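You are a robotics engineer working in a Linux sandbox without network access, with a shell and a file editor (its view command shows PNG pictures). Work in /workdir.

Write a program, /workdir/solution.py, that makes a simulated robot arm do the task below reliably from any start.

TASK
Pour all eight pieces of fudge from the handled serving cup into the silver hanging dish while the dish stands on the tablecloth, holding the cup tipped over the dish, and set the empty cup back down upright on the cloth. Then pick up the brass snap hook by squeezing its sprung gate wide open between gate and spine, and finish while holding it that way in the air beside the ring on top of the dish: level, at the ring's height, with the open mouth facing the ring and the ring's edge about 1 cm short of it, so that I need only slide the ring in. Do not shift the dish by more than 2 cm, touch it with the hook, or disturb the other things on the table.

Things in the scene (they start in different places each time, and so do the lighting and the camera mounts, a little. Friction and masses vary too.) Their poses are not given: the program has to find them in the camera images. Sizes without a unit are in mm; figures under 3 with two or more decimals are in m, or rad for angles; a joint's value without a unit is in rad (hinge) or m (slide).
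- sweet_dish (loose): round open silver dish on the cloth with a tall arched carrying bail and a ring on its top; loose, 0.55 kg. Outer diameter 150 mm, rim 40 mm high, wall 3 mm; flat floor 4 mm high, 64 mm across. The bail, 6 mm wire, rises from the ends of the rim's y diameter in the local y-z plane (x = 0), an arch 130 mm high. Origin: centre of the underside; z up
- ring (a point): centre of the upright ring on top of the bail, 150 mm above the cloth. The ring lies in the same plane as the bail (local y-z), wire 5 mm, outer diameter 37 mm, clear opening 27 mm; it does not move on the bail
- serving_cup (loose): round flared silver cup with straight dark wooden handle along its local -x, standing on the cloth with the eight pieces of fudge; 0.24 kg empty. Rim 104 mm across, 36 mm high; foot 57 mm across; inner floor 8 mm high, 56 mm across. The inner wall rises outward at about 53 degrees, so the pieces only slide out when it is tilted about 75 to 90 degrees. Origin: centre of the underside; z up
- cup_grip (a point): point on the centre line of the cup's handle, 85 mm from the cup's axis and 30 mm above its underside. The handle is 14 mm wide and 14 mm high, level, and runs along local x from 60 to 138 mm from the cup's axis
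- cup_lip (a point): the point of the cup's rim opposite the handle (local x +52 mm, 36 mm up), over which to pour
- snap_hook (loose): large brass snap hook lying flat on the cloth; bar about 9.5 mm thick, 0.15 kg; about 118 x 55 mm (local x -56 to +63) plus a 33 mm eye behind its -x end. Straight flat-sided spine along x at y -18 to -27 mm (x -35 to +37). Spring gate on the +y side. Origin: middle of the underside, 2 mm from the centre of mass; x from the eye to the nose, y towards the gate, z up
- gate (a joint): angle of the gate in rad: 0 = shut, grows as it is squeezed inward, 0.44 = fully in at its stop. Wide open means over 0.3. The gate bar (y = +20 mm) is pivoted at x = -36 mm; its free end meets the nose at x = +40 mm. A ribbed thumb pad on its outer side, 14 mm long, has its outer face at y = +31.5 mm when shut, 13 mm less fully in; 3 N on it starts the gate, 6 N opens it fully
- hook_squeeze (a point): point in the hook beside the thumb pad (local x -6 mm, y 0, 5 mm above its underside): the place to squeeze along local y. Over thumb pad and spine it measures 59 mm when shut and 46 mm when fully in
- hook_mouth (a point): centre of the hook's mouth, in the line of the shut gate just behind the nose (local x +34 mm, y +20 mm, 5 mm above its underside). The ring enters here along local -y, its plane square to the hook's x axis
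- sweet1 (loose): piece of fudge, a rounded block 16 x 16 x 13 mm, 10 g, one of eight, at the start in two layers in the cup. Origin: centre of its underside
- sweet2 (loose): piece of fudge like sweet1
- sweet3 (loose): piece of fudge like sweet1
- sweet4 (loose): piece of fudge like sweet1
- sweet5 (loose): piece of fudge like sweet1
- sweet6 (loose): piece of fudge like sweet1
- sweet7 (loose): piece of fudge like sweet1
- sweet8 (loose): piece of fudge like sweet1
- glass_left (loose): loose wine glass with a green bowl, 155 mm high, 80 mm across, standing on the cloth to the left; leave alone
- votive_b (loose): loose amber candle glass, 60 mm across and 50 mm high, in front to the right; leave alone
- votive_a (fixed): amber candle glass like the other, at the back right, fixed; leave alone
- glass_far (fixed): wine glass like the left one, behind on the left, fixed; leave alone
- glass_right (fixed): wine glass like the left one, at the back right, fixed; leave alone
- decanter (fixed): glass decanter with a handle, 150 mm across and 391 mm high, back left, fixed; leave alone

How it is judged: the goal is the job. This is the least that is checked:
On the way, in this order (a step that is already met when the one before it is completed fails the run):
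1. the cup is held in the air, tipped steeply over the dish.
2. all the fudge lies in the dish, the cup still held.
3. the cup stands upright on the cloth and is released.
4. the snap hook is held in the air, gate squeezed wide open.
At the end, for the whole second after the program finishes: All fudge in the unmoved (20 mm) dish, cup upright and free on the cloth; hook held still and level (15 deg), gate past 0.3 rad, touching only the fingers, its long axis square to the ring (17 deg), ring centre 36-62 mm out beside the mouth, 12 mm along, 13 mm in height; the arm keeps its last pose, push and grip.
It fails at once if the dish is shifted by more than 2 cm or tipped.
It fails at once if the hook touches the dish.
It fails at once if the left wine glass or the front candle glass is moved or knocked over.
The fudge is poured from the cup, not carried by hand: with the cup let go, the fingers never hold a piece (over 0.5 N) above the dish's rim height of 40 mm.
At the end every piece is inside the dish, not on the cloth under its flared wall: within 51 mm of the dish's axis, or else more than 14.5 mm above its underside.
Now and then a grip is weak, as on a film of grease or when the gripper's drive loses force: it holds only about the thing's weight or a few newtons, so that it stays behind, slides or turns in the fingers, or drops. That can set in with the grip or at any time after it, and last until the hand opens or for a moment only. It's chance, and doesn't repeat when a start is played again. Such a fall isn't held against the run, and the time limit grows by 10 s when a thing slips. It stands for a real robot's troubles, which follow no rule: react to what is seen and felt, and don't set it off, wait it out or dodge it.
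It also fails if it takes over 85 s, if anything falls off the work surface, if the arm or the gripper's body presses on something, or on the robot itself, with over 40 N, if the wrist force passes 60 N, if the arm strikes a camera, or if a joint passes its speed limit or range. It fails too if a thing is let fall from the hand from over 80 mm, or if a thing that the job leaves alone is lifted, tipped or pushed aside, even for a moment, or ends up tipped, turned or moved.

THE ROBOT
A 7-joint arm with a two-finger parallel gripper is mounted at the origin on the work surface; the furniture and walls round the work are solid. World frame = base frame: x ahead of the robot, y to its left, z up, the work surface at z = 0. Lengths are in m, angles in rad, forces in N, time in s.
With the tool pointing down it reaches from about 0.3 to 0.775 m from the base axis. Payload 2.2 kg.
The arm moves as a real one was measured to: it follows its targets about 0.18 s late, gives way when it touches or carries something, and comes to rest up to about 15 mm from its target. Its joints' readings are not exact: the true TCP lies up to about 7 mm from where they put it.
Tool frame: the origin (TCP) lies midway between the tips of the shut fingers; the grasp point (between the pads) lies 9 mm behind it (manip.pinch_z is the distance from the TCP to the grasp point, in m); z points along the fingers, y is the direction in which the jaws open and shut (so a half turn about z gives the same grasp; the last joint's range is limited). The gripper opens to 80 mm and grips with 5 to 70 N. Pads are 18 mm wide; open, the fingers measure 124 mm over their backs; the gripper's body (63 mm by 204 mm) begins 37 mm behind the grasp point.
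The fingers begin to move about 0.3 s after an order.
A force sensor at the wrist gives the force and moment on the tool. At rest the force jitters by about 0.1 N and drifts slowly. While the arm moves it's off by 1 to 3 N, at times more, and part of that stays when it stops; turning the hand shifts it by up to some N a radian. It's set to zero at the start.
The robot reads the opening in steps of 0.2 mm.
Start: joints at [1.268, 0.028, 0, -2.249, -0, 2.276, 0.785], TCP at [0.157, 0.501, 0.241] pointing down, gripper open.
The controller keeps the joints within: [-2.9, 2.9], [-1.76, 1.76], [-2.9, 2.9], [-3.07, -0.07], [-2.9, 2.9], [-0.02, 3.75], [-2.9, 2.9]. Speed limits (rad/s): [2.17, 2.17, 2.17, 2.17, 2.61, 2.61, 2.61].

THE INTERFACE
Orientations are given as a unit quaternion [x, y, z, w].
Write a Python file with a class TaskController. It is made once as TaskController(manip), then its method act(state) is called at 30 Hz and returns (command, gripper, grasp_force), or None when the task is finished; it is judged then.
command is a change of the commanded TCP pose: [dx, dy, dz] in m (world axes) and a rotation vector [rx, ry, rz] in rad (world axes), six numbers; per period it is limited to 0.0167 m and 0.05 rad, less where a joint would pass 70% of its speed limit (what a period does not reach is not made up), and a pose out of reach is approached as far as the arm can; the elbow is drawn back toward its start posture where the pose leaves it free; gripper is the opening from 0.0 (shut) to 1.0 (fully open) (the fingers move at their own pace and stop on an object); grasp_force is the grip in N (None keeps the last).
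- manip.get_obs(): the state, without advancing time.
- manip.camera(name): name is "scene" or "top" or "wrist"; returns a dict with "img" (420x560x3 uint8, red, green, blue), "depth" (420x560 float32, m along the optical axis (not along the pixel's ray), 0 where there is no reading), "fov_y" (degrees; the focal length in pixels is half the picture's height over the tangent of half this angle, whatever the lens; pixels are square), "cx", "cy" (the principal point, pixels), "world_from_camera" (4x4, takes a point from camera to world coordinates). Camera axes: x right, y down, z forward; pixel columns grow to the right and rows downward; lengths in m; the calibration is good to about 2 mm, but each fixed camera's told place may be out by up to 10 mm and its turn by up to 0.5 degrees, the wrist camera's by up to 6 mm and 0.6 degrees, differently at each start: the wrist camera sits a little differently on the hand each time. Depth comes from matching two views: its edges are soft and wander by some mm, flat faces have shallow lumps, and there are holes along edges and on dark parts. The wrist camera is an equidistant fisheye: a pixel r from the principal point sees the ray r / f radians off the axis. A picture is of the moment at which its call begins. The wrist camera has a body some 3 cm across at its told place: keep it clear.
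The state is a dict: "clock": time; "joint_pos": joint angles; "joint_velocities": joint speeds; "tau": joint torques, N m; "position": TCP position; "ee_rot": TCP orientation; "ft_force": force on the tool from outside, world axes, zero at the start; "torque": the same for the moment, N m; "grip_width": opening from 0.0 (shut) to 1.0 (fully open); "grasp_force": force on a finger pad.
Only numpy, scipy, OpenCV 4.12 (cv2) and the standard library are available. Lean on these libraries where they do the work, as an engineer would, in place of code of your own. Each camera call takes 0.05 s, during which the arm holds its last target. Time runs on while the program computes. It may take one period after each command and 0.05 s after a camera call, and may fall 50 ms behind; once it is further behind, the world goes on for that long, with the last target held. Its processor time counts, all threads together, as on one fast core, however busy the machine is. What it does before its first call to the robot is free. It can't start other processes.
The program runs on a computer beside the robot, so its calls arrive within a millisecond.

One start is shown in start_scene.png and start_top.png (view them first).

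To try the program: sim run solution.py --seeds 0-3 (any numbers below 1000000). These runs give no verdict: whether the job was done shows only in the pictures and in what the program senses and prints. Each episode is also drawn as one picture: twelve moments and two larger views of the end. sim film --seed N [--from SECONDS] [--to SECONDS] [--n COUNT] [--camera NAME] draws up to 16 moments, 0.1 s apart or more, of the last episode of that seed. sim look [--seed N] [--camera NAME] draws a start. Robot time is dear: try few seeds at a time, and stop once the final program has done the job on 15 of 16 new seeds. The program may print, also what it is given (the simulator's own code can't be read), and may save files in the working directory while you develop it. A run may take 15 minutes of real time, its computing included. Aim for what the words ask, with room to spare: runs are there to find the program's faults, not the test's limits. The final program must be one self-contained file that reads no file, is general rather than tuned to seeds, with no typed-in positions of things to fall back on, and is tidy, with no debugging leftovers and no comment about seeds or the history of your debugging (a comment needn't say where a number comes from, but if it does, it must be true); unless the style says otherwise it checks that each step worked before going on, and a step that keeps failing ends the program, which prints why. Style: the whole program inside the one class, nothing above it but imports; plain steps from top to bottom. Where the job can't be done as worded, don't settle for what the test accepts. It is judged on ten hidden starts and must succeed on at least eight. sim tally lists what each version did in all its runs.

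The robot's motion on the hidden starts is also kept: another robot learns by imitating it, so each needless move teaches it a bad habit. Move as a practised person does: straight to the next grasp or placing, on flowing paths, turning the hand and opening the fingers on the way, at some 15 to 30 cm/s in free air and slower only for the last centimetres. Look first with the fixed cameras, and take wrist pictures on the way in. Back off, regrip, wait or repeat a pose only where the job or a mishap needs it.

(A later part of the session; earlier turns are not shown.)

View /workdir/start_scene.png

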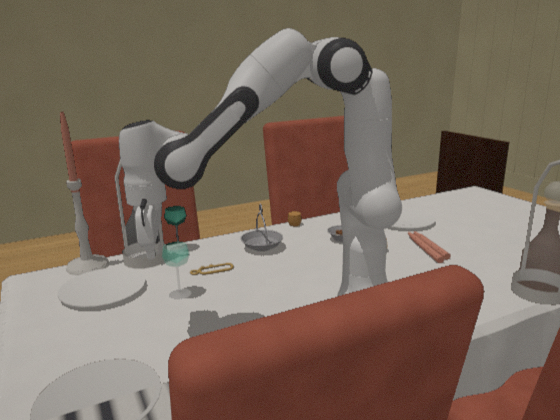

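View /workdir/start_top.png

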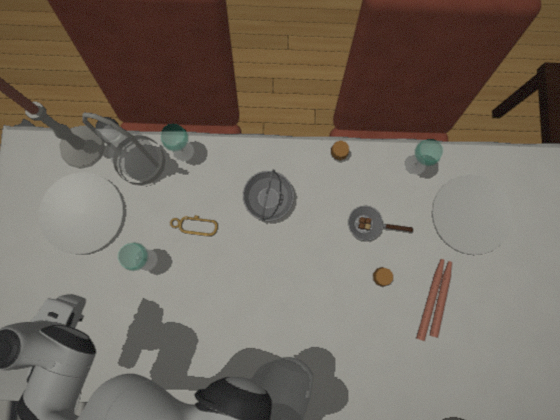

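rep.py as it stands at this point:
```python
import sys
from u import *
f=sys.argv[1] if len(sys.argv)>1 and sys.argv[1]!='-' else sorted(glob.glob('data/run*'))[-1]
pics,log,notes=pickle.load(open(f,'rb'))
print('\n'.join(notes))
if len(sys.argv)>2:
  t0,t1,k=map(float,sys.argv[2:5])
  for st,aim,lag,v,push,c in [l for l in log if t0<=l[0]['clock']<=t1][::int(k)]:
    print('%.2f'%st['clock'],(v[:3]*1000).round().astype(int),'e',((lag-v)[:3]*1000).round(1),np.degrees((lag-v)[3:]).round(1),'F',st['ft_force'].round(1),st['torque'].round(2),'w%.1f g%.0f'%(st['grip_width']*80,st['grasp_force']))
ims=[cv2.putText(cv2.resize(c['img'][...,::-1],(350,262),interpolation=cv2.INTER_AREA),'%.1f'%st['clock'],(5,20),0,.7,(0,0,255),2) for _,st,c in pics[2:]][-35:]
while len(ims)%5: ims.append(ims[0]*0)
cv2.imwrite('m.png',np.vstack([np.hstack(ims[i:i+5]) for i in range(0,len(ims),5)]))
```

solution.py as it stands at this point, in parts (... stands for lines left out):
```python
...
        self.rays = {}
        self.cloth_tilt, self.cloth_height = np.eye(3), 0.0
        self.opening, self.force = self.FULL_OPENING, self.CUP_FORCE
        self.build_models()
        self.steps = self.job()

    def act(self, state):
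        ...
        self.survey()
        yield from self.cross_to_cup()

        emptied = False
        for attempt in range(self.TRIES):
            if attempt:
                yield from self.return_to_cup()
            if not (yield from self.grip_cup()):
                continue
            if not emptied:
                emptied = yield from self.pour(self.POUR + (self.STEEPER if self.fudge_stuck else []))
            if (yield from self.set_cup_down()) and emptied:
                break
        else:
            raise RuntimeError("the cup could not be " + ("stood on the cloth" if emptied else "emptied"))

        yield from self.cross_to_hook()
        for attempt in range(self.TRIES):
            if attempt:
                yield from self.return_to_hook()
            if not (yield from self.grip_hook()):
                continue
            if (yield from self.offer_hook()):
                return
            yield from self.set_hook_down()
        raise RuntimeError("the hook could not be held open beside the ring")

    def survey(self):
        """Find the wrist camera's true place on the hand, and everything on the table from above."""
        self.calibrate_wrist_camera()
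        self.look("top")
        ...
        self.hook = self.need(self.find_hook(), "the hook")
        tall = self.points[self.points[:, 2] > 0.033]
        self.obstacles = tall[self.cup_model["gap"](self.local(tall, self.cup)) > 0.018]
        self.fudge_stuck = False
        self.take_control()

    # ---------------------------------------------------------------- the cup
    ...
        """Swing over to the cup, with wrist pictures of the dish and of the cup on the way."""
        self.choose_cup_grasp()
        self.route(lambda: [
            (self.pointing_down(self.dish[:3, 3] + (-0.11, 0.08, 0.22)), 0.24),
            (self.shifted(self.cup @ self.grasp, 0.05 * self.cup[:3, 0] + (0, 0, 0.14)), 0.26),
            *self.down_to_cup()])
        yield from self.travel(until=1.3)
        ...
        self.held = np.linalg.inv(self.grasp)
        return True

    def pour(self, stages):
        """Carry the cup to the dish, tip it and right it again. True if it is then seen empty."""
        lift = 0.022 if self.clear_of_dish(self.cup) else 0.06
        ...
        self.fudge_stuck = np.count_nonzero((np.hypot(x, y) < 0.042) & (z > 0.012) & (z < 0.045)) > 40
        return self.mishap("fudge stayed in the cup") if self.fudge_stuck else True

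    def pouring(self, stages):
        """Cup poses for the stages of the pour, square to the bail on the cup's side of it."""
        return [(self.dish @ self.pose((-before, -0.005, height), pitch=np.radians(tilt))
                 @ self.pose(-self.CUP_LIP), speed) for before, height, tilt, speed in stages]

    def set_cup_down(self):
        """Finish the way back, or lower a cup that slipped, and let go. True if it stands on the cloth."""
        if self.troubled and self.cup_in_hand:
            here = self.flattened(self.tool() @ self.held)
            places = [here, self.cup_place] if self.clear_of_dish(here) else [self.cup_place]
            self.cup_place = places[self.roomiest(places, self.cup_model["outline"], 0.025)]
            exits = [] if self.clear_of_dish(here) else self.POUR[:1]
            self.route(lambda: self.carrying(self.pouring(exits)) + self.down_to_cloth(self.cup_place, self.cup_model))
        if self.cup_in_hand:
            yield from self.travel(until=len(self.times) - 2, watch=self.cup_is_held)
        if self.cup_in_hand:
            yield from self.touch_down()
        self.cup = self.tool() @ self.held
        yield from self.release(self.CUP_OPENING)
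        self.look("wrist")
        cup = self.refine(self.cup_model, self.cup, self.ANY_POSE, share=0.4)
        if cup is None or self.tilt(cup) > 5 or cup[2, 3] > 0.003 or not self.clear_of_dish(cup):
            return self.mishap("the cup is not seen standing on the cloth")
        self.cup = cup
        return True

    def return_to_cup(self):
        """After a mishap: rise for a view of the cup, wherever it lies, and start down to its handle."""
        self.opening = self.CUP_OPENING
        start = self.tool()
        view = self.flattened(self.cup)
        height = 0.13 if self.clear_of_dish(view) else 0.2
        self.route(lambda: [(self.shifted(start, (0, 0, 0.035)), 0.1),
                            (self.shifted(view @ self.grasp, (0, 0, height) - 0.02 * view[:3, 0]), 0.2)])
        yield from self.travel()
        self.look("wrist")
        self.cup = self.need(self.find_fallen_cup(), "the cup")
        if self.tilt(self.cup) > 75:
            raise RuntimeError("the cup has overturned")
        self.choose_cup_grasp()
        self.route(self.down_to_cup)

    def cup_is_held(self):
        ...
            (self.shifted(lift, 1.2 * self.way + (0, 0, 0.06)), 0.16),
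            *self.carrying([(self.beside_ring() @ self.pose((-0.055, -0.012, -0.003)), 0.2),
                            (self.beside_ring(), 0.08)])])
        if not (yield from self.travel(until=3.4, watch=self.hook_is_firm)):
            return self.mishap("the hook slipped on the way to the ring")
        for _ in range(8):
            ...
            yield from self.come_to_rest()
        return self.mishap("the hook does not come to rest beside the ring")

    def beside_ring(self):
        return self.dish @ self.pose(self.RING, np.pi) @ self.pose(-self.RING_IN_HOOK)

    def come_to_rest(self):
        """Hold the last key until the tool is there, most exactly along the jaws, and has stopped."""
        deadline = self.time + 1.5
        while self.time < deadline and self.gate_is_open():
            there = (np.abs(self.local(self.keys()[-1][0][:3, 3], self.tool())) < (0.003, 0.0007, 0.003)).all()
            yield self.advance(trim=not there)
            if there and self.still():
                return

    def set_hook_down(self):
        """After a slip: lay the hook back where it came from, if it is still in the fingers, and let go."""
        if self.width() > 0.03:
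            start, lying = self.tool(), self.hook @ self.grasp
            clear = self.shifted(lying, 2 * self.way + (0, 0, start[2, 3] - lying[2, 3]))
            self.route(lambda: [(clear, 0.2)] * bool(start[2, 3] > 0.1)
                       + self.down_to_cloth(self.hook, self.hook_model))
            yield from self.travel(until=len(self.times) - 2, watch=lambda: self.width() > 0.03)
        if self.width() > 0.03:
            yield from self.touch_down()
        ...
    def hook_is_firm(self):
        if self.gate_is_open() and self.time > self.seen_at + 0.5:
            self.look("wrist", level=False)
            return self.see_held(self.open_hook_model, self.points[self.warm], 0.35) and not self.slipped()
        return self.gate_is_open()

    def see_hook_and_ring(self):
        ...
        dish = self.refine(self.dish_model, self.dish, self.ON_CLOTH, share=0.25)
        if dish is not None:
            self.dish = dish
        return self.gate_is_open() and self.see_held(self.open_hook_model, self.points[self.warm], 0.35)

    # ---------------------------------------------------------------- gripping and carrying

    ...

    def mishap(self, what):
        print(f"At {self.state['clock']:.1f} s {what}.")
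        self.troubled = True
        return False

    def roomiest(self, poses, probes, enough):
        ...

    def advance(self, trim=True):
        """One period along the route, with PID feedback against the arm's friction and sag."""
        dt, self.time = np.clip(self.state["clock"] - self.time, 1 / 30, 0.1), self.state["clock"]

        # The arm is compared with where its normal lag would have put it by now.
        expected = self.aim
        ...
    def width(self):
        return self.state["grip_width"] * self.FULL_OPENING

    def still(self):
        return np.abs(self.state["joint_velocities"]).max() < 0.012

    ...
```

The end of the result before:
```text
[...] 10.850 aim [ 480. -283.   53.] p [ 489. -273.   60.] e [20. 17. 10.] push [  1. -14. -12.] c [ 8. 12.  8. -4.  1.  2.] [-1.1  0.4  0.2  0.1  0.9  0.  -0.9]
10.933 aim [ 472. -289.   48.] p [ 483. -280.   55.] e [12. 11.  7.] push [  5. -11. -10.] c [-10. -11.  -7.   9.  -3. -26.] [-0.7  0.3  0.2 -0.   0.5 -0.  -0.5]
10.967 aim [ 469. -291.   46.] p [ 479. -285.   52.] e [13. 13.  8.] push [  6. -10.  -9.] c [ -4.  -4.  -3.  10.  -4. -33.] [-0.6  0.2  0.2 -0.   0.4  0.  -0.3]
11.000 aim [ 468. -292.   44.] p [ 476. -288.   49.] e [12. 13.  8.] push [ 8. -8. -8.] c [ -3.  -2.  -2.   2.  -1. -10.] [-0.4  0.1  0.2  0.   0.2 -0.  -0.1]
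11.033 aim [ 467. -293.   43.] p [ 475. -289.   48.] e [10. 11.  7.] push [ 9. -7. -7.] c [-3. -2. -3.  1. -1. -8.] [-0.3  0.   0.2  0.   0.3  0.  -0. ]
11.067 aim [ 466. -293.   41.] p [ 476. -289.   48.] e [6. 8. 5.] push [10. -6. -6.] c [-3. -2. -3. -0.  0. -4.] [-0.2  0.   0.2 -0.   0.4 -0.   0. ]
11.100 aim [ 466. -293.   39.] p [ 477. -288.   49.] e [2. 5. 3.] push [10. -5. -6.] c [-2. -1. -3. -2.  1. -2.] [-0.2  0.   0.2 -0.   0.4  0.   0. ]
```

```bash
cd /workdir; cat > ed.py <<'E'
s=open('solution.py').read()
def rep(a,b):
    global s
    assert s.count(a)==1,a
    s=s.replace(a,b)
def between(a,b,new):
    global s
    i=s.index(a);j=s.index(b,i);s=s[:i]+new+s[j:]
def save(): open('solution.py','w').write(s)
E
python3 - <<'E'
exec(open('ed.py').read())
rep("""        dt, self.time = np.clip(self.state["clock"] - self.time, 1 / 30, 0.1), self.state["clock"]
""","""        now = self.manip.get_obs()["clock"]
        dt, self.time = np.clip(now - self.time, 1 / 30, 0.12), now
""")
between("        emptied = False\n","        yield from self.cross_to_hook()","""        for attempt in range(self.TRIES):
            if attempt:
                yield from self.return_to_cup()
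            if not (yield from self.grip_cup()):
                continue
            if self.fudge_in_cup:
                yield from self.pour()
            if (yield from self.set_cup_down()) and not self.fudge_in_cup:
                break
        else:
            raise RuntimeError("the cup could not be " + ("emptied" if self.fudge_in_cup else "stood on the cloth"))

""")
rep("""        self.fudge_stuck = False
        self.take_control()""","        self.take_control()")
rep("""        self.build_models()
""","""        self.fudge_in_cup, self.tipped = True, False
        self.build_models()
""")
between("    def pour(self, stages):","    def pouring(",'''    def pour(self):
        """Carry the cup to the dish and tip it; more steeply if an earlier pour left something in it."""
        stages = self.POUR + (self.STEEPER if self.tipped else [])
        lift = 0.022 if self.clear_of_dish(self.cup) else 0.06
        self.route(lambda: self.carrying([(self.shifted(self.cup, (0, 0, lift)), 0.06)] + self.pouring(stages)))
        if not (yield from self.travel(until=2, watch=self.cup_is_firm)):
            return self.mishap("the cup slipped on the way to the dish")
        # Over the dish the fudge is already sliding, so a cup that turns in the fingers is followed.
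        if not (yield from self.travel(watch=self.cup_is_held)):
            return self.mishap("the cup fell during the pour")
        yield from self.settle(0.004, timeout=0.35)
        self.tipped = True
        return True

''')
between("    def set_cup_down(self):","    def return_to_cup(",'''    def set_cup_down(self):
        """Right the cup, put it back and let go. True if it then stands on the cloth."""
        if self.in_hand:
            cup = self.tool() @ self.held
            if self.clear_of_dish(cup):
                way_back, places = [], [self.flattened(cup), self.cup_place]
                self.cup_place = places[self.roomiest(places, self.cup_model["outline"], 0.025)]
            else:
                way_back = [(*stage[:3], 0.2 - 0.001 * stage[2]) for stage in self.POUR[::-1]
                            if stage[2] < max(self.tilt(cup) - 10, 20)]
            self.route(lambda: self.carrying(self.pouring(way_back))
                       + self.down_to_cloth(self.cup_place, self.cup_model))
            if (yield from self.travel(until=len(way_back) + 1, watch=self.cup_is_held)):
                yield from self.touch_down()
        self.cup = self.tool() @ self.held
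        yield from self.release(self.CUP_OPENING)

        self.look("wrist")
        cup = self.refine(self.cup_model, self.cup, self.ANY_POSE, share=0.45)
        if cup is None or self.tilt(cup) > 5 or cup[2, 3] > 0.004 or not self.clear_of_dish(cup):
            return self.mishap("the cup is not seen standing on the cloth")
        self.cup = cup
        self.check_for_fudge()
        return True

    def check_for_fudge(self):
        x, y, z = self.local(self.points[self.warm], self.cup).T
        self.fudge_in_cup = np.count_nonzero((np.hypot(x, y) < 0.04) & (z > 0.015) & (z < 0.045)) > 25

''')
rep("""            raise RuntimeError("the cup has overturned")
""","""            raise RuntimeError("the cup has overturned")
        self.check_for_fudge()
""")
s=s.replace("cup_in_hand","in_hand")
rep("self.troubled, self.in_hand, self.seen_at = False, True, self.time","self.in_hand, self.seen_at = True, self.time")
rep("        self.troubled = True\n","")
rep("(-0.11, 0.08, 0.22)), 0.24)","(-0.11, 0.08, 0.22)), 0.22)")
rep("(0, 0, 0.14)), 0.26)","(0, 0, 0.14)), 0.24)")
between("        if not (yield from self.travel(until=3.4","    def beside_ring",'''        if not (yield from self.travel(until=3.3, watch=self.hook_is_firm)) or not self.see_hook_and_ring():
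            return self.mishap("the hook slipped on the way to the ring")
        for _ in range(6):
            if not (yield from self.come_to_rest()) or not self.see_hook_and_ring():
                return self.mishap("the hook slipped beside the ring")
            offset = np.linalg.inv(self.beside_ring()) @ self.seen_from @ self.held
            if (np.abs(offset[:3, 3]) < (0.004, 0.0012, 0.004)).all() and self.turn(offset) < 4:
                return True
        return self.mishap("the hook does not come to rest beside the ring")

''')
between("    def come_to_rest(self):","    def set_hook_down",'''    def come_to_rest(self):
        """Reach the route's end, most exactly along the jaws, and stop. False if the gate closes."""
        if not (yield from self.travel(watch=self.gate_is_open)):
            return False
        deadline = self.time + 1.5
        while self.time < deadline and self.gate_is_open():
            miss = np.abs(self.local(self.keys()[-1][0][:3, 3], self.tool()))
            if (miss < (0.003, 0.0007, 0.003)).all():
                break
            yield self.advance()
        for period in range(20):
            yield np.zeros(6), self.opening / self.FULL_OPENING, self.force
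            if period > 2 and np.abs(self.state["joint_velocities"]).max() < 0.01:
                break
        return self.gate_is_open()

''')
between("    def still(self):","    # ------","")
rep("""        return self.gate_is_open() and self.see_held(self.open_hook_model, self.points[self.warm], 0.35)
""","""        return self.see_held(self.open_hook_model, self.points[self.warm], 0.35) and not self.slipped()
""")
save()
E
python3 - <<'E'
s=open('/workdir/tail.py').read()
s=s.replace("""            n='data""","""            try:
                st=s.manip.get_obs(); s.look('wrist'); s.see_hook_and_ring(); H=s.seen_from@s.held
                print('ring in hook',(s.local((s.dish@s.pose(s.RING))[:3,3],H)*1000).round(1),'tilt %.1f w %.1f'%(s.tilt(H),s.width()*1000),'maxerr',(np.abs([(l[2]-l[3])[:3] for l in s.log]).max(0)*1000).round())
            except Exception as e: print('nofinal',e)
            n='data""")
open('/workdir/tail.py','w').write(s)
E
cat solution.py tail.py > dev.py; sim run dev.py --seeds 3-6; python3 rep.py - 0 99 5
```

```text
seed 3: ran (23.16 s, 0.17 s of it while the program computed)
  peaks (forces smoothed over 0.04 s; joint_speed as a share of its limit): {'wrist_N': 4.59, 'joint_speed': 0.64}
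  printed:
    ring in hook [35.8 57.3  5.3] tilt 0.2 w 45.8 maxerr [16. 13. 10.]
    data/run_17992235784.pkl
seed 4: ran (24.21 s, 0.11 s of it while the program computed)
  peaks (forces smoothed over 0.04 s; joint_speed as a share of its limit): {'wrist_N': 4.8, 'joint_speed': 0.67}
  printed:
    ring in hook [34.5 57.4  4.6] tilt 0.1 w 45.8 maxerr [13. 13. 10.]
    data/run_17992235870.pkl
seed 5: ran (25.04 s, 0.07 s of it while the program computed)
  peaks (forces smoothed over 0.04 s; joint_speed as a share of its limit): {'wrist_N': 4.47, 'joint_speed': 0.66}
  printed:
    ring in hook [33.8 58.1  4.5] tilt 0.2 w 45.8 maxerr [12. 12. 12.]
    data/run_17992235854.pkl
seed 6: ran (22.97 s, 0.09 s of it while the program computed)
  peaks (forces smoothed over 0.04 s; joint_speed as a share of its limit): {'wrist_N': 3.56, 'joint_speed': 0.6}
  printed:
    ring in hook [34.7 57.1  4.8] tilt 0.3 w 45.8 maxerr [14. 12. 10.]
    data/run_17992235797.pkl
seed 3 drawn, picture: /workdir/pics/film_25_3.png
seed 4 drawn, picture: /workdir/pics/film_25_4.png
seed 5 drawn, picture: /workdir/pics/film_25_5.png
seed 6 drawn, picture: /workdir/pics/film_25_6.png
4 run
0.00 fit 3 [596.6, 1.3, 0.0, 74.5, 0.0, 0.0] 0.54  w 80.0
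0.00 fit 3 [503.7, -259.8, 0.0, 60.1, 0.0, 0.0] 1.0  w 80.0
0.00 fit 3 [529.9, 288.4, 0.0, 87.9, 0.0, 0.0] 0.78  w 80.0
0.00 fit 3 [531.2, 275.4, 0.0, -91.8, 0.0, 0.0] 1.0  w 80.0
0.00 route [0.   2.43 4.02 4.73 5.27]
3.14 fit 3 [609.5, -1.0, 0.0, 75.8, 0.0, 0.0] 0.96  w 80.0
4.66 fit 3 [513.1, -265.4, 0.0, 59.4, 0.0, 0.0] 0.91  w 26.9
6.28 route [0.   0.37 1.33 1.9  2.42 3.08 3.7 ]
6.74 fit 6 [515.0, -268.2, 5.7, 59.7, 1.1, 0.5] 0.74 [-91.8, -0.5, 22.8, 0.1, -25.8, 179.5] w 13.3
7.26 fit 6 [540.0, -221.7, 40.4, 66.6, 2.2, -0.7] 0.74 [-91.9, -0.5, 22.9, 0.2, -25.7, 179.5] w 13.3
7.78 fit 6 [575.8, -141.3, 56.2, 76.3, 9.8, 0.4] 0.74 [-91.9, 0.2, 22.8, -0.3, -25.7, 179.4] w 13.3
8.29 fit 6 [591.8, -109.3, 72.4, 76.2, 33.2, -0.7] 0.74 [-92.0, 0.3, 22.7, -0.5, -25.5, -180.0] w 13.3
8.81 fit 6 [579.4, -99.2, 85.9, 75.1, 54.5, -0.4] 0.74 [-92.1, -0.1, 22.8, -0.1, -25.2, -180.0] w 13.3
9.29 fit 6 [589.3, -95.6, 91.9, 75.4, 70.4, 0.2] 0.74 [-92.1, -0.5, 22.7, 0.1, -25.0, 179.6] w 13.3
9.81 fit 6 [592.7, -84.7, 102.2, 87.7, 88.0, 11.9] 0.6 [-92.2, -0.2, 22.6, -0.1, -24.9, 179.7] w 13.3
10.36 route [0.   0.41 0.78 1.13 1.55 2.52 2.92]
10.39 fit 6 [600.5, -82.4, 109.2, -99.7, 82.4, -175.0] 0.71 [-92.1, -0.1, 22.4, -0.1, -24.9, 179.1] w 13.3
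10.91 fit 6 [605.0, -96.8, 98.3, 73.8, 81.5, -1.5] 0.69 [-92.2, 1.1, 22.7, -0.8, -24.9, 179.5] w 13.3
11.43 fit 6 [581.9, -104.6, 75.6, 75.5, 51.6, 0.4] 0.74 [-92.0, -0.2, 22.7, -0.1, -25.4, 179.7] w 13.3
11.94 fit 6 [571.7, -120.2, 68.8, 75.6, 19.5, 0.9] 0.74 [-91.8, -0.5, 22.8, 0.2, -25.5, 179.7] w 13.3
12.46 fit 6 [550.8, -200.3, 38.1, 70.6, 5.0, -0.8] 0.74 [-91.7, -0.3, 22.6, 0.0, -25.9, 179.6] w 13.3
14.14 fit 6 [516.4, -265.2, 0.7, 58.9, -0.3, -0.2] 0.8 [-91.1, -0.5, 24.2, 0.2, -26.4, 179.4] w 22.6
14.14 route [0.   0.38 1.74 2.89 3.33 3.87 4.25]
16.23 fit 3 [609.6, -1.7, 0.0, 75.7, 0.0, 0.0] 0.97  w 80.0
17.44 fit 3 [541.3, 272.4, 0.0, -90.6, 0.0, 0.0] 1.0  w 80.0
19.23 route [0.   0.31 0.66 1.49 2.2 ]
19.76 fit 6 [544.7, 265.4, 12.7, -87.4, 0.1, 0.4] 0.71 [-7.1, -3.9, 1.0, 176.2, 0.2, -179.7] w 45.8
20.31 fit 6 [528.0, 198.9, 95.7, -91.2, -0.1, 0.5] 0.71 [-7.1, -4.1, 1.0, 175.9, 0.2, -179.7] w 45.8
20.86 fit 6 [557.8, 103.1, 141.2, -104.0, -0.3, 0.2] 0.71 [-7.0, -4.0, 0.9, 176.2, 0.1, -179.6] w 45.8
20.94 fit 3 [611.4, -0.2, 0.0, 75.8, 0.0, 0.0] 0.42  w 45.8
20.94 fit 6 [559.0, 96.1, 141.3, -104.3, 0.2, 0.0] 0.71 [-7.1, -4.0, 1.0, 176.1, 0.2, -179.8] w 45.8
22.76 fit 3 [610.8, -0.7, 0.0, 76.0, 0.0, 0.0] 0.65  w 45.8
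22.76 fit 6 [563.8, 46.8, 145.1, -104.1, 0.1, -0.1] 0.71 [-7.0, -4.1, 1.1, 176.1, 0.2, -179.7] w 45.8
22.76 fit 3 [610.7, -0.8, 0.0, 76.1, 0.0, 0.0] 0.62  w 45.8
22.76 fit 6 [563.5, 46.8, 145.3, -104.2, -0.0, 0.1] 0.71 [-7.0, -4.0, 1.0, 176.1, 0.1, -179.6] w 45.8
0.00 [157 501 239] e [0. 0. 0.] [0. 0. 0.] F [0. 0. 0.] [ 0.01 -0.    0.01] w80.0 g0
0.38 [157 501 239] e [ 0.7 -0.6 -0. ] [ 0. -0.  0.] F [-0.2  0.1  0. ] [0.01 0.01 0.01] w80.0 g0
0.54 [161 500 239] e [ 2.1 -3.5 -0.2] [0.  0.  0.7] F [-0.8  0.6 -0.3] [ 0.03  0.06 -0.01] w80.0 g0
0.71 [175 493 238] e [-0.1 -6.3  1.2] [ 0.2 -0.   1.1] F [-0.7  1.1 -0.3] [ 0.09  0.04 -0.  ] w80.0 g0
0.88 [196 476 236] e [-3.1 -4.6  2.6] [ 0.7 -0.2  0.8] F [ 0.9  1.3 -0.3] [ 0.06 -0.    0.01] w80.0 g0
1.04 [221 453 237] e [-3.8 -2.3  0.5] [ 0.5 -0.3  0.6] F [ 0.1  0.6 -0. ] [ 0.04 -0.    0.01] w80.0 g0
1.21 [249 426 237] e [-3.4  0.1 -0.8] [ 0.1 -0.2  0.4] F [-0.1  0.1 -0. ] [0.03 0.   0.  ] w80.0 g0
1.38 [279 395 236] e [-2.6  1.9 -0.6] [-0.  -0.1  0.2] F [ 1.4  0.5 -0.6] [ 0.   -0.    0.01] w80.0 g0
1.54 [312 362 234] e [-1.8  2.4 -0.3] [-0.1 -0.1  0.1] F [ 0.6 -0.7 -0.8] [0. 0. 0.] w80.0 g0
1.71 [345 327 233] e [-1.3  2.5 -0.2] [-0.1 -0.1  0.1] F [ 0.1 -0.2 -0.3] [-0.01 -0.01  0.  ] w80.0 g0
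1.88 [376 290 232] e [-0.4  2.6 -0.7] [-0.2 -0.1  0.1] F [ 1.5  0.3 -0.8] [-0.01 -0.02  0.  ] w80.0 g0
2.04 [405 251 232] e [ 2.   3.1 -2.3] [-0.5 -0.   0. ] F [ 0.8 -0.4  0.4] [-0.03 -0.03 -0.  ] w80.0 g0
2.21 [428 212 230] e [ 5.5  3.9 -2.6] [-0.7  0.1 -0.1] F [ 0.3 -0.1  1. ] [-0.05 -0.04  0.01] w80.0 g0
2.38 [449 174 226] e [ 7.1  3.5 -0.6] [-0.4  0.2 -0.3] F [ 1.5 -0.8 -0.6] [-0.07 -0.    0.  ] w80.0 g0
2.54 [469 138 223] e [4.2 2.  0.2] [ 0.3  0.3 -0.4] F [ 0.6 -0.6  0.2] [-0.03 -0.03 -0.  ] w80.0 g0
2.71 [481 103 220] e [1.  1.1 1. ] [ 0.8  0.1 -0.5] F [ 1.5 -0.5 -0.4] [-0.03 -0.04  0.01] w80.0 g0
2.88 [488  69 219] e [-2.3 -1.3 -0.2] [ 0.8 -0.2 -0.4] F [ 0.5  0.4 -0.7] [0.01 0.   0.01] w80.0 g0
3.04 [492  30 218] e [-5.9 -1.7 -1.7] [ 0.5 -0.3 -0.2] F [ 1.4 -0.1 -1. ] [-0.03 -0.03  0.01] w80.0 g0
3.26 [489 -30 212] e [-2.5  1.3 -0.3] [-1.3 -0.2  0. ] F [ 1.5 -1.8 -1. ] [-0.27  0.05 -0.01] w80.0 g0
3.42 [487 -72 209] e [ 4.1 -3.3 -1.7] [-1.2  0.1  0.1] F [ 2.6  0.1 -0.7] [-0.14  0.08  0.02] w80.0 g0
3.59 [ 489 -125  203] e [ 6.8  0.2 -0.8] [-0.8  0.8  0.5] F [ 1.   0.2 -0.3] [-0.39  0.16 -0.01] w74.0 g0
3.76 [ 491 -173  196] e [ 6.4  1.2 -0. ] [0.2 0.5 0.4] F [ 0.   0.5 -0.6] [-0.39  0.24 -0.  ] w57.7 g0
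3.92 [ 494 -214  189] e [ 4.   0.3 -0.6] [ 0.5 -0.   0.2] F [-0.1 -0.3 -1.2] [-0.48  0.26 -0.01] w41.2 g0
4.09 [ 495 -250  181] e [ 1.9  0.4 -0.3] [ 0.5 -0.3  0. ] F [ 0.2 -0.1 -1.9] [-0.53  0.32 -0.01] w28.1 g0
4.26 [ 496 -279  170] e [0.7 0.6 1. ] [ 0.4 -0.4 -0.1] F [-0.2 -0.5 -2.2] [-0.58  0.36 -0.01] w26.9 g0
4.42 [ 496 -298  159] e [-1.3 -0.5 -0. ] [ 0.4 -0.4 -0.2] F [ 0.5 -0.2 -0.4] [-0.57  0.33 -0.03] w26.9 g0
4.59 [ 492 -310  140] e [-1.9 -3.9 -2.3] [-0.2 -0.6 -0.4] F [ 0.3  1.2 -0.9] [-0.5   0.33  0.01] w26.9 g0
4.81 [ 480 -328  101] e [ 0.2 -2.1 -0.8] [-1.   0.3 -0.4] F [ 0.1 -0.4 -0. ] [-0.54  0.35  0.01] w26.9 g0
4.97 [ 471 -338   69] e [ 1.4 -0.4  3.8] [-0.3 -0.2 -0.2] F [-0.8  0.1 -1.9] [-0.6   0.41  0.  ] w26.9 g0
5.14 [ 468 -342   48] e [ 0.5 -0.7  5.2] [-0.1 -0.4 -0.2] F [-0.5  1.1 -2. ] [-0.57  0.42  0.02] w26.9 g0
5.31 [ 470 -343   38] e [-2.4 -1.1  0.6] [-0.2  0.1 -0.1] F [-0.   0.5 -1.1] [-0.53  0.36  0.  ] w26.9 g0
5.47 [ 470 -343   31] e [-2.8 -0.9 -1.5] [-0.3  0.5  0.1] F [ 0.2  0.2 -1.7] [-0.54  0.37  0.01] w26.9 g0
5.64 [ 469 -343   25] e [-2.6 -0.7 -0.5] [-0.5  0.7  0.4] F [-0.2  0.9 -1.5] [-0.54  0.41 -0.  ] w26.9 g0
5.81 [ 469 -344   24] e [-2.   0.1 -0.7] [-0.4  0.7 -0.2] F [-0.1  0.6 -1. ] [-0.54  0.39  0.  ] w26.9 g0
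5.97 [ 468 -345   23] e [-1.5  0.8 -0.3] [-0.2  0.6 -0.9] F [-0.1  0.2 -1.2] [-0.54  0.38  0.  ] w26.9 g0
6.14 [ 468 -345   23] e [-1.2  1.3 -0. ] [-0.1  0.5 -1. ] F [-0.1  0.3 -1.7] [-0.54  0.37  0.01] w17.7 g0
6.31 [ 468 -345   23] e [-1.1  1.4  0.3] [-0.1  0.2 -0.6] F [-0.9  0.2  1. ] [-0.31  0.38  0.13] w13.3 g70
6.47 [ 468 -345   23] e [-1.1  1.4  2.4] [-0.2  0.1 -0.5] F [-1.2  0.5 -0.2] [-0.33  0.38  0.18] w13.3 g70
6.64 [ 468 -346   26] e [-1.7  1.7  7.8] [ 0.  -0.2 -0.3] F [-0.2  0.2 -5.8] [-1.21  0.78  0.02] w13.3 g70
6.86 [ 472 -349   39] e [-3.7  6.9  7.6] [0.6 0.2 0.3] F [-0.7 -0.  -5.5] [-1.2   0.76 -0.02] w13.3 g70
7.03 [ 481 -339   52] e [-2.3  6.5  2.8] [0.3 0.6 0.3] F [-0.9 -0.2 -4.8] [-1.26  0.8   0.  ] w13.3 g70
7.19 [ 497 -316   63] e [-1.7  1.9 -0.4] [-0.3  0.4 -0. ] F [-0.3 -1.2 -5.3] [-1.24  0.65 -0.01] w13.3 g70
7.41 [ 521 -279   73] e [ 0.  -4.7 -0.5] [-0.6 -0.2 -0.2] F [ 0.5 -0.7 -5.8] [-1.2   0.42 -0.06] w13.3 g70
7.58 [ 537 -252   81] e [ 2.8 -7.   0.2] [-0.5 -0.7 -0.6] F [-0.1 -0.  -4.6] [-1.08  0.36  0.03] w13.3 g70
7.74 [ 553 -229   92] e [ 0.4 -7.  -0.2] [-0.5 -0.3 -0.5] F [ 0.9  0.1 -4.6] [-0.9   0.22  0.01] w13.3 g70
7.96 [ 566 -214  108] e [-3.6  1.9  0.6] [-1.  -0.2 -0.2] F [ 0.4  0.3 -4.6] [-0.71  0.08 -0.01] w13.3 g70
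8.12 [ 570 -200  124] e [-3.3  6.6  1.3] [ 0.3 -0.9 -0.3] F [ 0.4 -1.8 -4.8] [-0.56  0.14  0.02] w13.3 g70
8.29 [ 576 -165  146] e [-4.4 -6.3 -1. ] [-0.1  0.4 -0.4] F [ 1.6  2.  -2.8] [ 0.22 -0.14  0.01] w13.3 g70
8.51 [ 571 -155  155] e [ 3.3 -3.5  0.1] [-0.5  0.3  0.1] F [-0.3  0.3 -3.8] [ 0.4  -0.16  0.04] w13.3 g70
8.68 [ 566 -146  164] e [11.4  0.2  1. ] [-0.3 -0.5  0.2] F [ 0.6  0.3 -3.9] [ 0.72 -0.14 -0.  ] w13.3 g70
8.89 [ 574 -127  179] e [ 8.3 -2.7 -4.3] [-0.8  0.2  0.2] F [ 1.2  2.4 -2. ] [ 1.03 -0.3   0.02] w13.3 g70
9.06 [ 578 -119  183] e [ 6.2  0.6 -2.4] [-0.6  0.1  0.3] F [ 0.5  1.2 -2.1] [ 1.23 -0.34  0.02] w13.3 g70
9.22 [ 585 -110  185] e [2.6 1.7 0.3] [-0.2 -0.2  0.2] F [ 2.   1.1 -2.3] [ 1.46 -0.45  0.05] w13.3 g70
9.44 [591 -95 189] e [-0.3  0.7  1.5] [-0.5  0.   0.1] F [ 1.7  2.4 -2. ] [ 1.74 -0.51  0.05] w13.3 g70
9.61 [594 -85 194] e [ 0.5  3.3 -0.9] [-0.3 -0.1  0.1] F [ 1.4  1.2 -1.8] [ 1.68 -0.48  0.05] w13.3 g70
9.78 [597 -69 195] e [ 0.7  1.5 -0.7] [-0.3 -0.2 -0. ] F [ 1.2  2.5 -1.1] [ 1.9  -0.51  0.03] w13.3 g70
9.99 [603 -51 193] e [-0.6 -1.7  2.8] [ 0.2  0.  -0.2] F [ 0.8  3.3 -1.8] [ 2.08 -0.54  0.02] w13.3 g70
10.16 [606 -46 193] e [-2.6 -1.5  3.5] [ 0.8  0.1 -0.1] F [ 0.9  3.6 -2.4] [ 2.15 -0.56  0.01] w13.3 g70
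10.32 [608 -48 196] e [-4.5  2.   0.5] [0.7 0.5 0.3] F [ 1.3  3.  -2.5] [ 2.08 -0.56  0.07] w13.3 g70
10.54 [609 -49 199] e [-5.7  1.2 -2.2] [1.8 0.6 0.5] F [ 0.3  3.3 -1.8] [ 1.99 -0.48 -0.04] w13.3 g70
10.71 [611 -54 193] e [-11.2  -6.7   2. ] [3.1 0.8 0.7] F [ 1.6  5.  -3.2] [ 2.19 -0.56  0.02] w13.3 g70
10.88 [608 -81 192] e [-12.7   1.1   1.1] [1.8 0.3 1. ] F [ 1.2  3.1 -2.6] [ 1.91 -0.54  0.09] w13.3 g70
11.09 [ 593 -116  196] e [-4.4 12.4 -9.1] [ 0.3 -0.2  1.3] F [1.  0.7 0.4] [ 1.14 -0.36  0.05] w13.3 g70
11.26 [ 581 -124  179] e [ 1.8  1.3 -1.1] [-0.2 -0.3  0.2] F [ 0.5  3.2 -1.9] [ 1.35 -0.31 -0.02] w13.3 g70
11.43 [ 571 -149  158] e [ 5.3 -0.9  3.3] [ 0.5 -1.1  0.1] F [ 0.3  1.4 -2.6] [ 0.82 -0.22 -0.01] w13.3 g70
11.64 [ 567 -167  149] e [5.7 1.7 1. ] [ 0.1 -0.7  0.4] F [ 1.3 -0.1 -2.8] [ 0.2  -0.12  0.01] w13.3 g70
11.81 [ 561 -178  136] e [ 6.7 -7.3 -3.8] [-0.3 -0.9  0.2] F [ 1.8  1.2 -1.4] [ 0.02 -0.12 -0.  ] w13.3 g70
12.03 [ 548 -215  108] e [11.3 -4.3 -5.1] [ 0.3 -0.3  0.2] F [-0.1 -1.3 -3.1] [-0.59  0.16  0.02] w13.3 g70
12.19 [ 540 -248   85] e [9.  4.8 2.8] [ 0.7  0.1 -0.2] F [ 0.3 -0.9 -4.2] [-1.01  0.27 -0.01] w13.3 g70
12.36 [ 530 -270   72] e [1.9 0.5 3.6] [ 0.5 -0.1 -0.5] F [ 1.5  0.1 -4.2] [-0.93  0.3  -0.01] w13.3 g70
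12.57 [ 508 -303   65] e [-2.5  0.5 -1.1] [ 0.3 -0.  -0.6] F [-0.3 -0.3 -4.5] [-1.13  0.53 -0.01] w13.3 g70
12.74 [ 491 -326   58] e [-3.1  3.4 -2.3] [-0.   0.2 -0. ] F [-1.5  0.4 -4.2] [-1.09  0.61 -0.02] w13.3 g70
12.91 [ 475 -341   48] e [-1.1  4.5 -0.7] [-0.4 -0.   0.1] F [-1.1 -1.1 -4.3] [-1.21  0.76  0.  ] w13.3 g70
13.07 [ 470 -343   40] e [-1.2  0.3 -1.1] [-0.8 -0.4 -0.3] F [-0.5  0.4 -4.3] [-1.1   0.73  0.03] w13.3 g70
13.24 [ 471 -340   32] e [-4.4 -4.  -1.3] [-0.4 -0.2 -0.4] F [-0.1  1.  -4.4] [-1.05  0.65 -0.01] w13.3 g70
13.41 [ 470 -340   24] e [-3.6 -4.5  1.3] [-0.2 -0.1 -0.2] F [-0.3  1.  -5. ] [-1.09  0.71  0.01] w13.3 g70
13.57 [ 469 -342   23] e [-2.2 -2.2  0.4] [-0.3  0.2  0.1] F [-0.3  0.7 -4.9] [-1.08  0.72  0.01] w13.3 g70
13.74 [ 468 -344   23] e [-1.5 -0.  -0.6] [-0.4  0.5  0.4] F [-0.2  0.4 -4.6] [-1.08  0.73 -0.  ] w13.3 g70
13.91 [ 469 -344   24] e [-2.1 -0.2 -1. ] [-0.5  0.6  0.4] F [-0.1  0.6 -4.7] [-1.06  0.72  0.  ] w13.3 g70
14.07 [ 469 -344   24] e [-2.6 -0.7 -1.4] [-0.6  0.8  0.3] F [ 0.2  0.9 -1.2] [-0.53  0.4   0.02] w16.7 g0
14.29 [ 470 -344   25] e [-2.8 -0.6 -0.9] [-0.8  0.7  0.2] F [-0.3  0.4 -2. ] [-0.58  0.41  0.  ] w26.9 g0
14.46 [ 471 -346   31] e [-3.4  2.1  4.9] [-0.1  0.9 -0.4] F [-0.6 -0.4 -1.6] [-0.61  0.47 -0.  ] w26.9 g0
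14.62 [ 474 -348   52] e [-5.2  4.2  2.3] [ 0.   1.2 -0.8] F [-0.4  0.9 -0.8] [-0.56  0.42 -0.01] w26.9 g0
14.79 [ 475 -344   78] e [-2.5  6.  -2.7] [-0.3  0.9 -0.5] F [-0.6 -1.  -1.4] [-0.62  0.44 -0.01] w26.9 g0
14.96 [ 480 -326  100] e [-0.7  5.4 -1.8] [-0.7  0.4 -0.2] F [-1.2 -0.8 -1.4] [-0.66  0.42 -0.02] w26.9 g0
15.12 [ 492 -292  124] e [-3.3 -0.9 -0.9] [-0.8 -0.4 -0.5] F [ 0.5  0.3 -2.1] [-0.54  0.28 -0.01] w26.9 g0
15.29 [ 505 -250  150] e [-4.3 -5.6 -2.5] [-0.6 -0.7 -0.6] F [ 0.3 -0.4  0.5] [-0.42  0.17 -0.  ] w26.9 g0
15.46 [ 514 -206  175] e [-2.2 -6.5 -3.2] [-0.1 -0.5 -0.4] F [-0.6 -0.   0.4] [-0.31  0.12  0.  ] w30.3 g0
15.62 [ 524 -160  194] e [-0.9 -6.1 -2.1] [ 0.3  0.3 -0.2] F [-0.2 -0.8 -0. ] [-0.2   0.03  0.01] w45.8 g0
15.79 [ 531 -114  208] e [ 1.5 -5.8 -0.7] [ 0.2  0.4 -0.1] F [ 0.9 -0.4  0.2] [-0.08 -0.05  0.01] w62.3 g0
15.96 [534 -72 216] e [ 3.4 -3.9 -0.2] [ 0.   0.2 -0. ] F [ 1.2 -0.2 -0.7] [-0.02 -0.01  0.01] w77.8 g0
16.12 [536 -34 218] e [2.  0.1 0.3] [-0.3  0.1  0.2] F [ 1.5 -1.1 -0.5] [-0.08 -0.07  0.01] w80.0 g0
16.34 [530  21 210] e [1.8 1.2 2.5] [ 0.1 -1.6  0.1] F [ 1.   0.5 -0.9] [ 0.05 -0.05  0.02] w80.0 g0
16.51 [523  66 204] e [0.9 1.  0.2] [ 0.1 -1.1  0.1] F [ 1.6 -1.1  0.2] [-0.1  -0.1   0.02] w80.0 g0
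16.68 [510 118 195] e [ 4.9 -3.2 -2.5] [ 0.4 -0.3 -0.1] F [ 1.2 -1.3 -0.1] [0.05 0.01 0.01] w80.0 g0
16.84 [499 158 183] e [ 7.  -1.3 -4.7] [ 0.6  0.2 -0.1] F [0.1 0.7 1. ] [ 0.06 -0.04  0.01] w80.0 g0
17.01 [490 189 164] e [ 8.6  2.1 -1.5] [0.4 0.2 0.1] F [ 1.5 -0.4  0.1] [0.02 0.02 0.01] w80.0 g0
17.18 [487 213 145] e [ 9.   2.6 -0.6] [0.1 0.  0.1] F [-0.2  0.1  0.1] [0.04 0.08 0.  ] w80.0 g0
17.34 [496 227 123] e [ 5.2  4.3 -5.1] [0.  0.2 0.2] F [0.9 0.2 1.6] [0.   0.02 0.01] w80.0 g0
17.56 [513 241  78] e [ 1.4  5.2 -0.1] [ 0.5 -0.4  0.3] F [ 0.8  0.5 -0.1] [-0.03 -0.01  0.  ] w80.0 g0
17.73 [524 253  50] e [-0.7  2.8  5.9] [ 0.1 -0.6  0.3] F [ 1.8 -0.  -0.9] [-0.04 -0.03  0.  ] w80.0 g0
17.89 [534 267  36] e [-1.3  0.1  3.6] [-0.1 -0.3  0.1] F [ 0.8  0.5 -0.4] [-0.03 -0.01  0.  ] w80.0 g0
18.06 [542 277  26] e [-2.2 -1.9  0.1] [ 0.1  0.1 -0.1] F [ 1.2 -0.3  0.7] [ 0.02 -0.03  0.01] w80.0 g0
18.23 [545 280  16] e [-2.1 -1.  -0. ] [ 0.4  0.1 -0.3] F [ 1.4 -0.2 -0.3] [ 0.   -0.01  0.01] w80.0 g0
18.39 [545 279   7] e [-2.   0.9  1. ] [ 0.5  0.2 -0.2] F [ 0.8 -1.1 -0.2] [-0.03 -0.    0.01] w80.0 g0
18.56 [545 279   2] e [-1.5  1.1  1.6] [0.4 0.2 0. ] F [ 0.4 -0.7 -0.2] [-0.03  0.01  0.  ] w80.0 g0
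18.73 [545 280   2] e [-1.4 -0.2  0.4] [0.2 0.2 0.5] F [ 0.8 -0.4  0. ] [-0.02  0.01  0.  ] w80.0 g0
18.89 [544 281   2] e [-1.1 -0.9  0.4] [0.2 0.1 0.8] F [ 0.6 -0.7  0.3] [-0.03 -0.   -0.  ] w70.8 g0
19.06 [544 281   2] e [-0.9 -1.1  0.5] [0.1 0.1 0.8] F [ 0.1 -0.9  1.1] [-0.11  0.14  0.01] w54.6 g5
19.23 [544 281   2] e [-1.  -1.2  0.6] [0.  0.  0.6] F [-0.3 -0.8  3. ] [-0.11  0.24  0.  ] w45.8 g30
19.39 [544 281   2] e [-1.6 -1.8  1.4] [0.  0.  0.5] F [-0.  -0.4  1.7] [-0.04  0.17  0.  ] w45.8 g30
19.56 [545 280   2] e [-5.3 -4.   6. ] [-0.   0.   0.3] F [ 1.2  0.2 -1.9] [ 0.03 -0.04  0.  ] w45.8 g30
19.73 [542 274  10] e [-9.  -4.3  9.4] [0.1 0.  0.1] F [ 0.6 -0.8 -2.9] [-0.01 -0.06 -0.  ] w45.8 g30
19.94 [528 263  41] e [-7.8 -6.9  4.1] [-0.1  0.5 -0. ] F [ 1.2  0.4 -2.4] [0.07 0.01 0.01] w45.8 g30
20.11 [519 244  69] e [-1.4 -4.  -2.9] [-0.   0.5 -0.2] F [ 0.4  0.9 -1.5] [0.07 0.11 0.02] w45.8 g30
20.27 [522 213  93] e [ 1.   2.8 -5.2] [0.3 0.3 0. ] F [ 0.4 -0.1 -0.4] [0.   0.05 0.01] w45.8 g30
20.49 [535 172 115] e [ 2.7  5.9 -2.1] [ 0.3  0.1 -0.1] F [-0.4 -0.2 -1. ] [ 0.04  0.01 -0.  ] w45.8 g30
20.66 [545 140 130] e [ 5.5  7.4 -0.6] [ 0.2 -0.  -0. ] F [-0.3  0.3 -0.8] [-0.06  0.02 -0.01] w45.8 g30
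20.82 [555 114 141] e [ 3.7  6.5 -2.2] [0.2 0.1 0.3] F [ 0.7 -0.9 -0.2] [-0.1  -0.05 -0.01] w45.8 g30
21.09 [558  92 142] e [ 2.7 -2.9  1.9] [-0.2 -0.1  0.1] F [-0.2  1.4 -1.4] [0.09 0.04 0.  ] w45.8 g30
21.26 [561  73 143] e [0.5 0.4 2.2] [ 0.  -0.1  0.1] F [-0.1  0.6 -1.6] [-0.04 -0.01  0.01] w45.8 g30
21.43 [563  60 145] e [-1.2  1.9  0.9] [ 0.1 -0.1  0.1] F [ 0.5  0.  -1.4] [-0.07 -0.    0.01] w45.8 g30
21.59 [563  57 146] e [-1.7 -0.1 -0.1] [ 0. -0. -0.] F [-0.   0.3 -0.9] [-0.02  0.01  0.  ] w45.8 g30
21.76 [563  57 146] e [-1.7 -1.5 -0.3] [ 0.  -0.  -0.1] F [ 0.1  0.4 -1. ] [-0.01  0.    0.  ] w45.8 g30
21.93 [563  57 146] e [-1.7 -1.8 -0.2] [ 0.  -0.  -0.1] F [ 0.   0.7 -1. ] [0. 0. 0.] w45.8 g30
22.09 [563  56 146] e [-1.8 -1.4 -0.2] [ 0. -0. -0.] F [ 0.4  0.5 -1.3] [ 0.01 -0.    0.01] w45.8 g30
22.26 [563  55 146] e [-1.8 -0.6 -0.2] [ 0. -0.  0.] F [ 0.6  0.8 -1.2] [0.   0.   0.01] w45.8 g30
22.43 [563  55 146] e [-1.6 -0.1 -0.2] [ 0.  -0.1  0. ] F [ 0.5  0.7 -1.4] [0.   0.   0.01] w45.8 g30
22.59 [562  55 146] e [-0.7  0.1 -0.1] [ 0.  -0.1  0. ] F [ 0.3  0.3 -1.6] [0.01 0.01 0.01] w45.8 g30
```

View /workdir/pics/film_25_5.png

```bash
cd /workdir; sim film --seed 5 --from 5.5 --to 13 --n 12 --camera scene
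```

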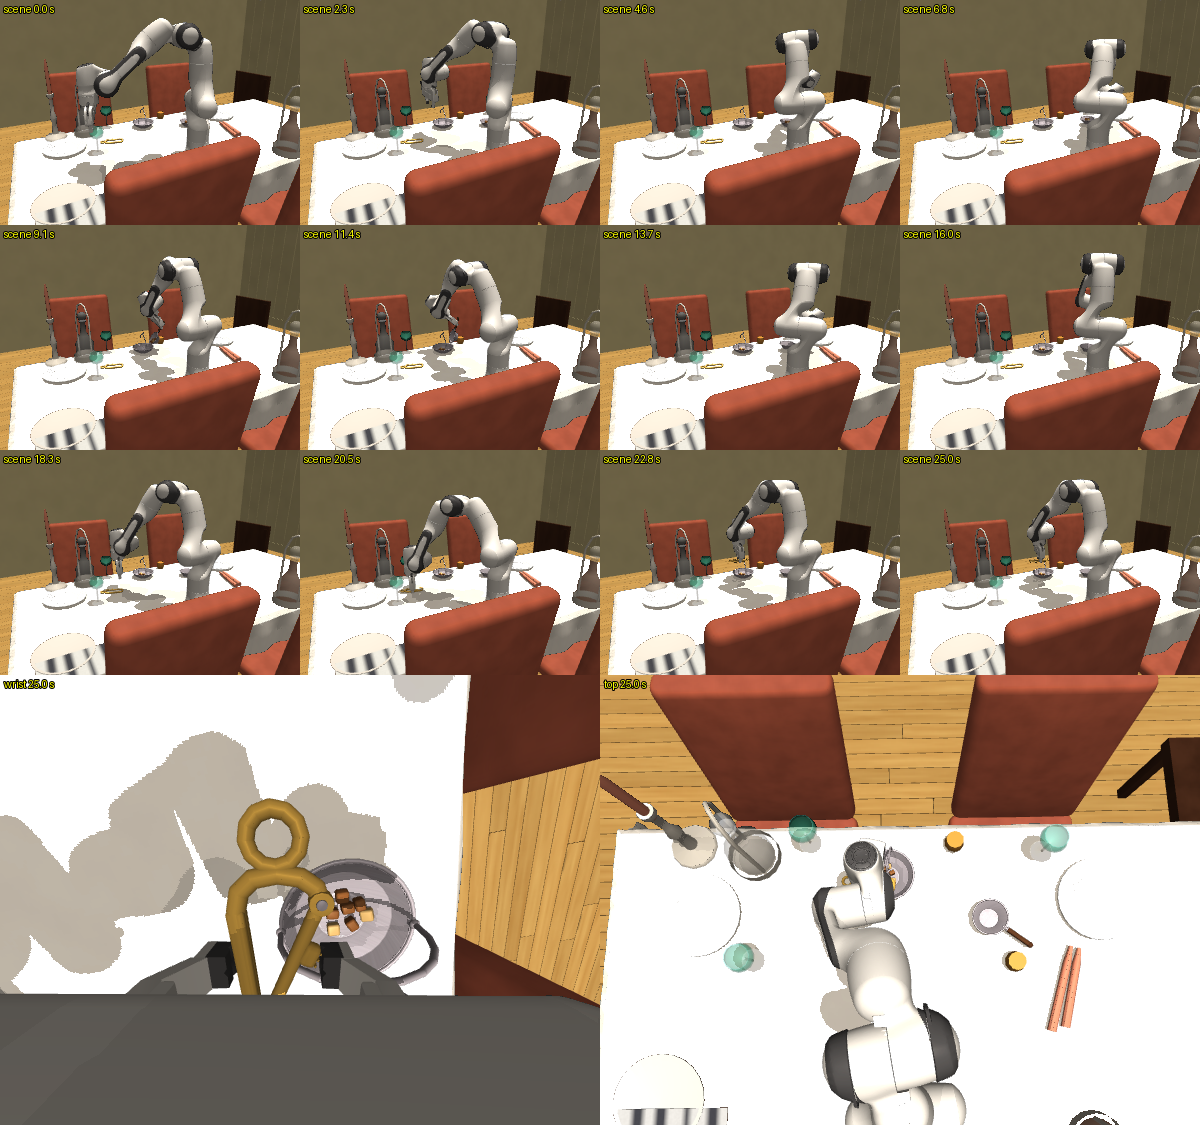

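```text
picture: /workdir/pics/part_0_5.png
```

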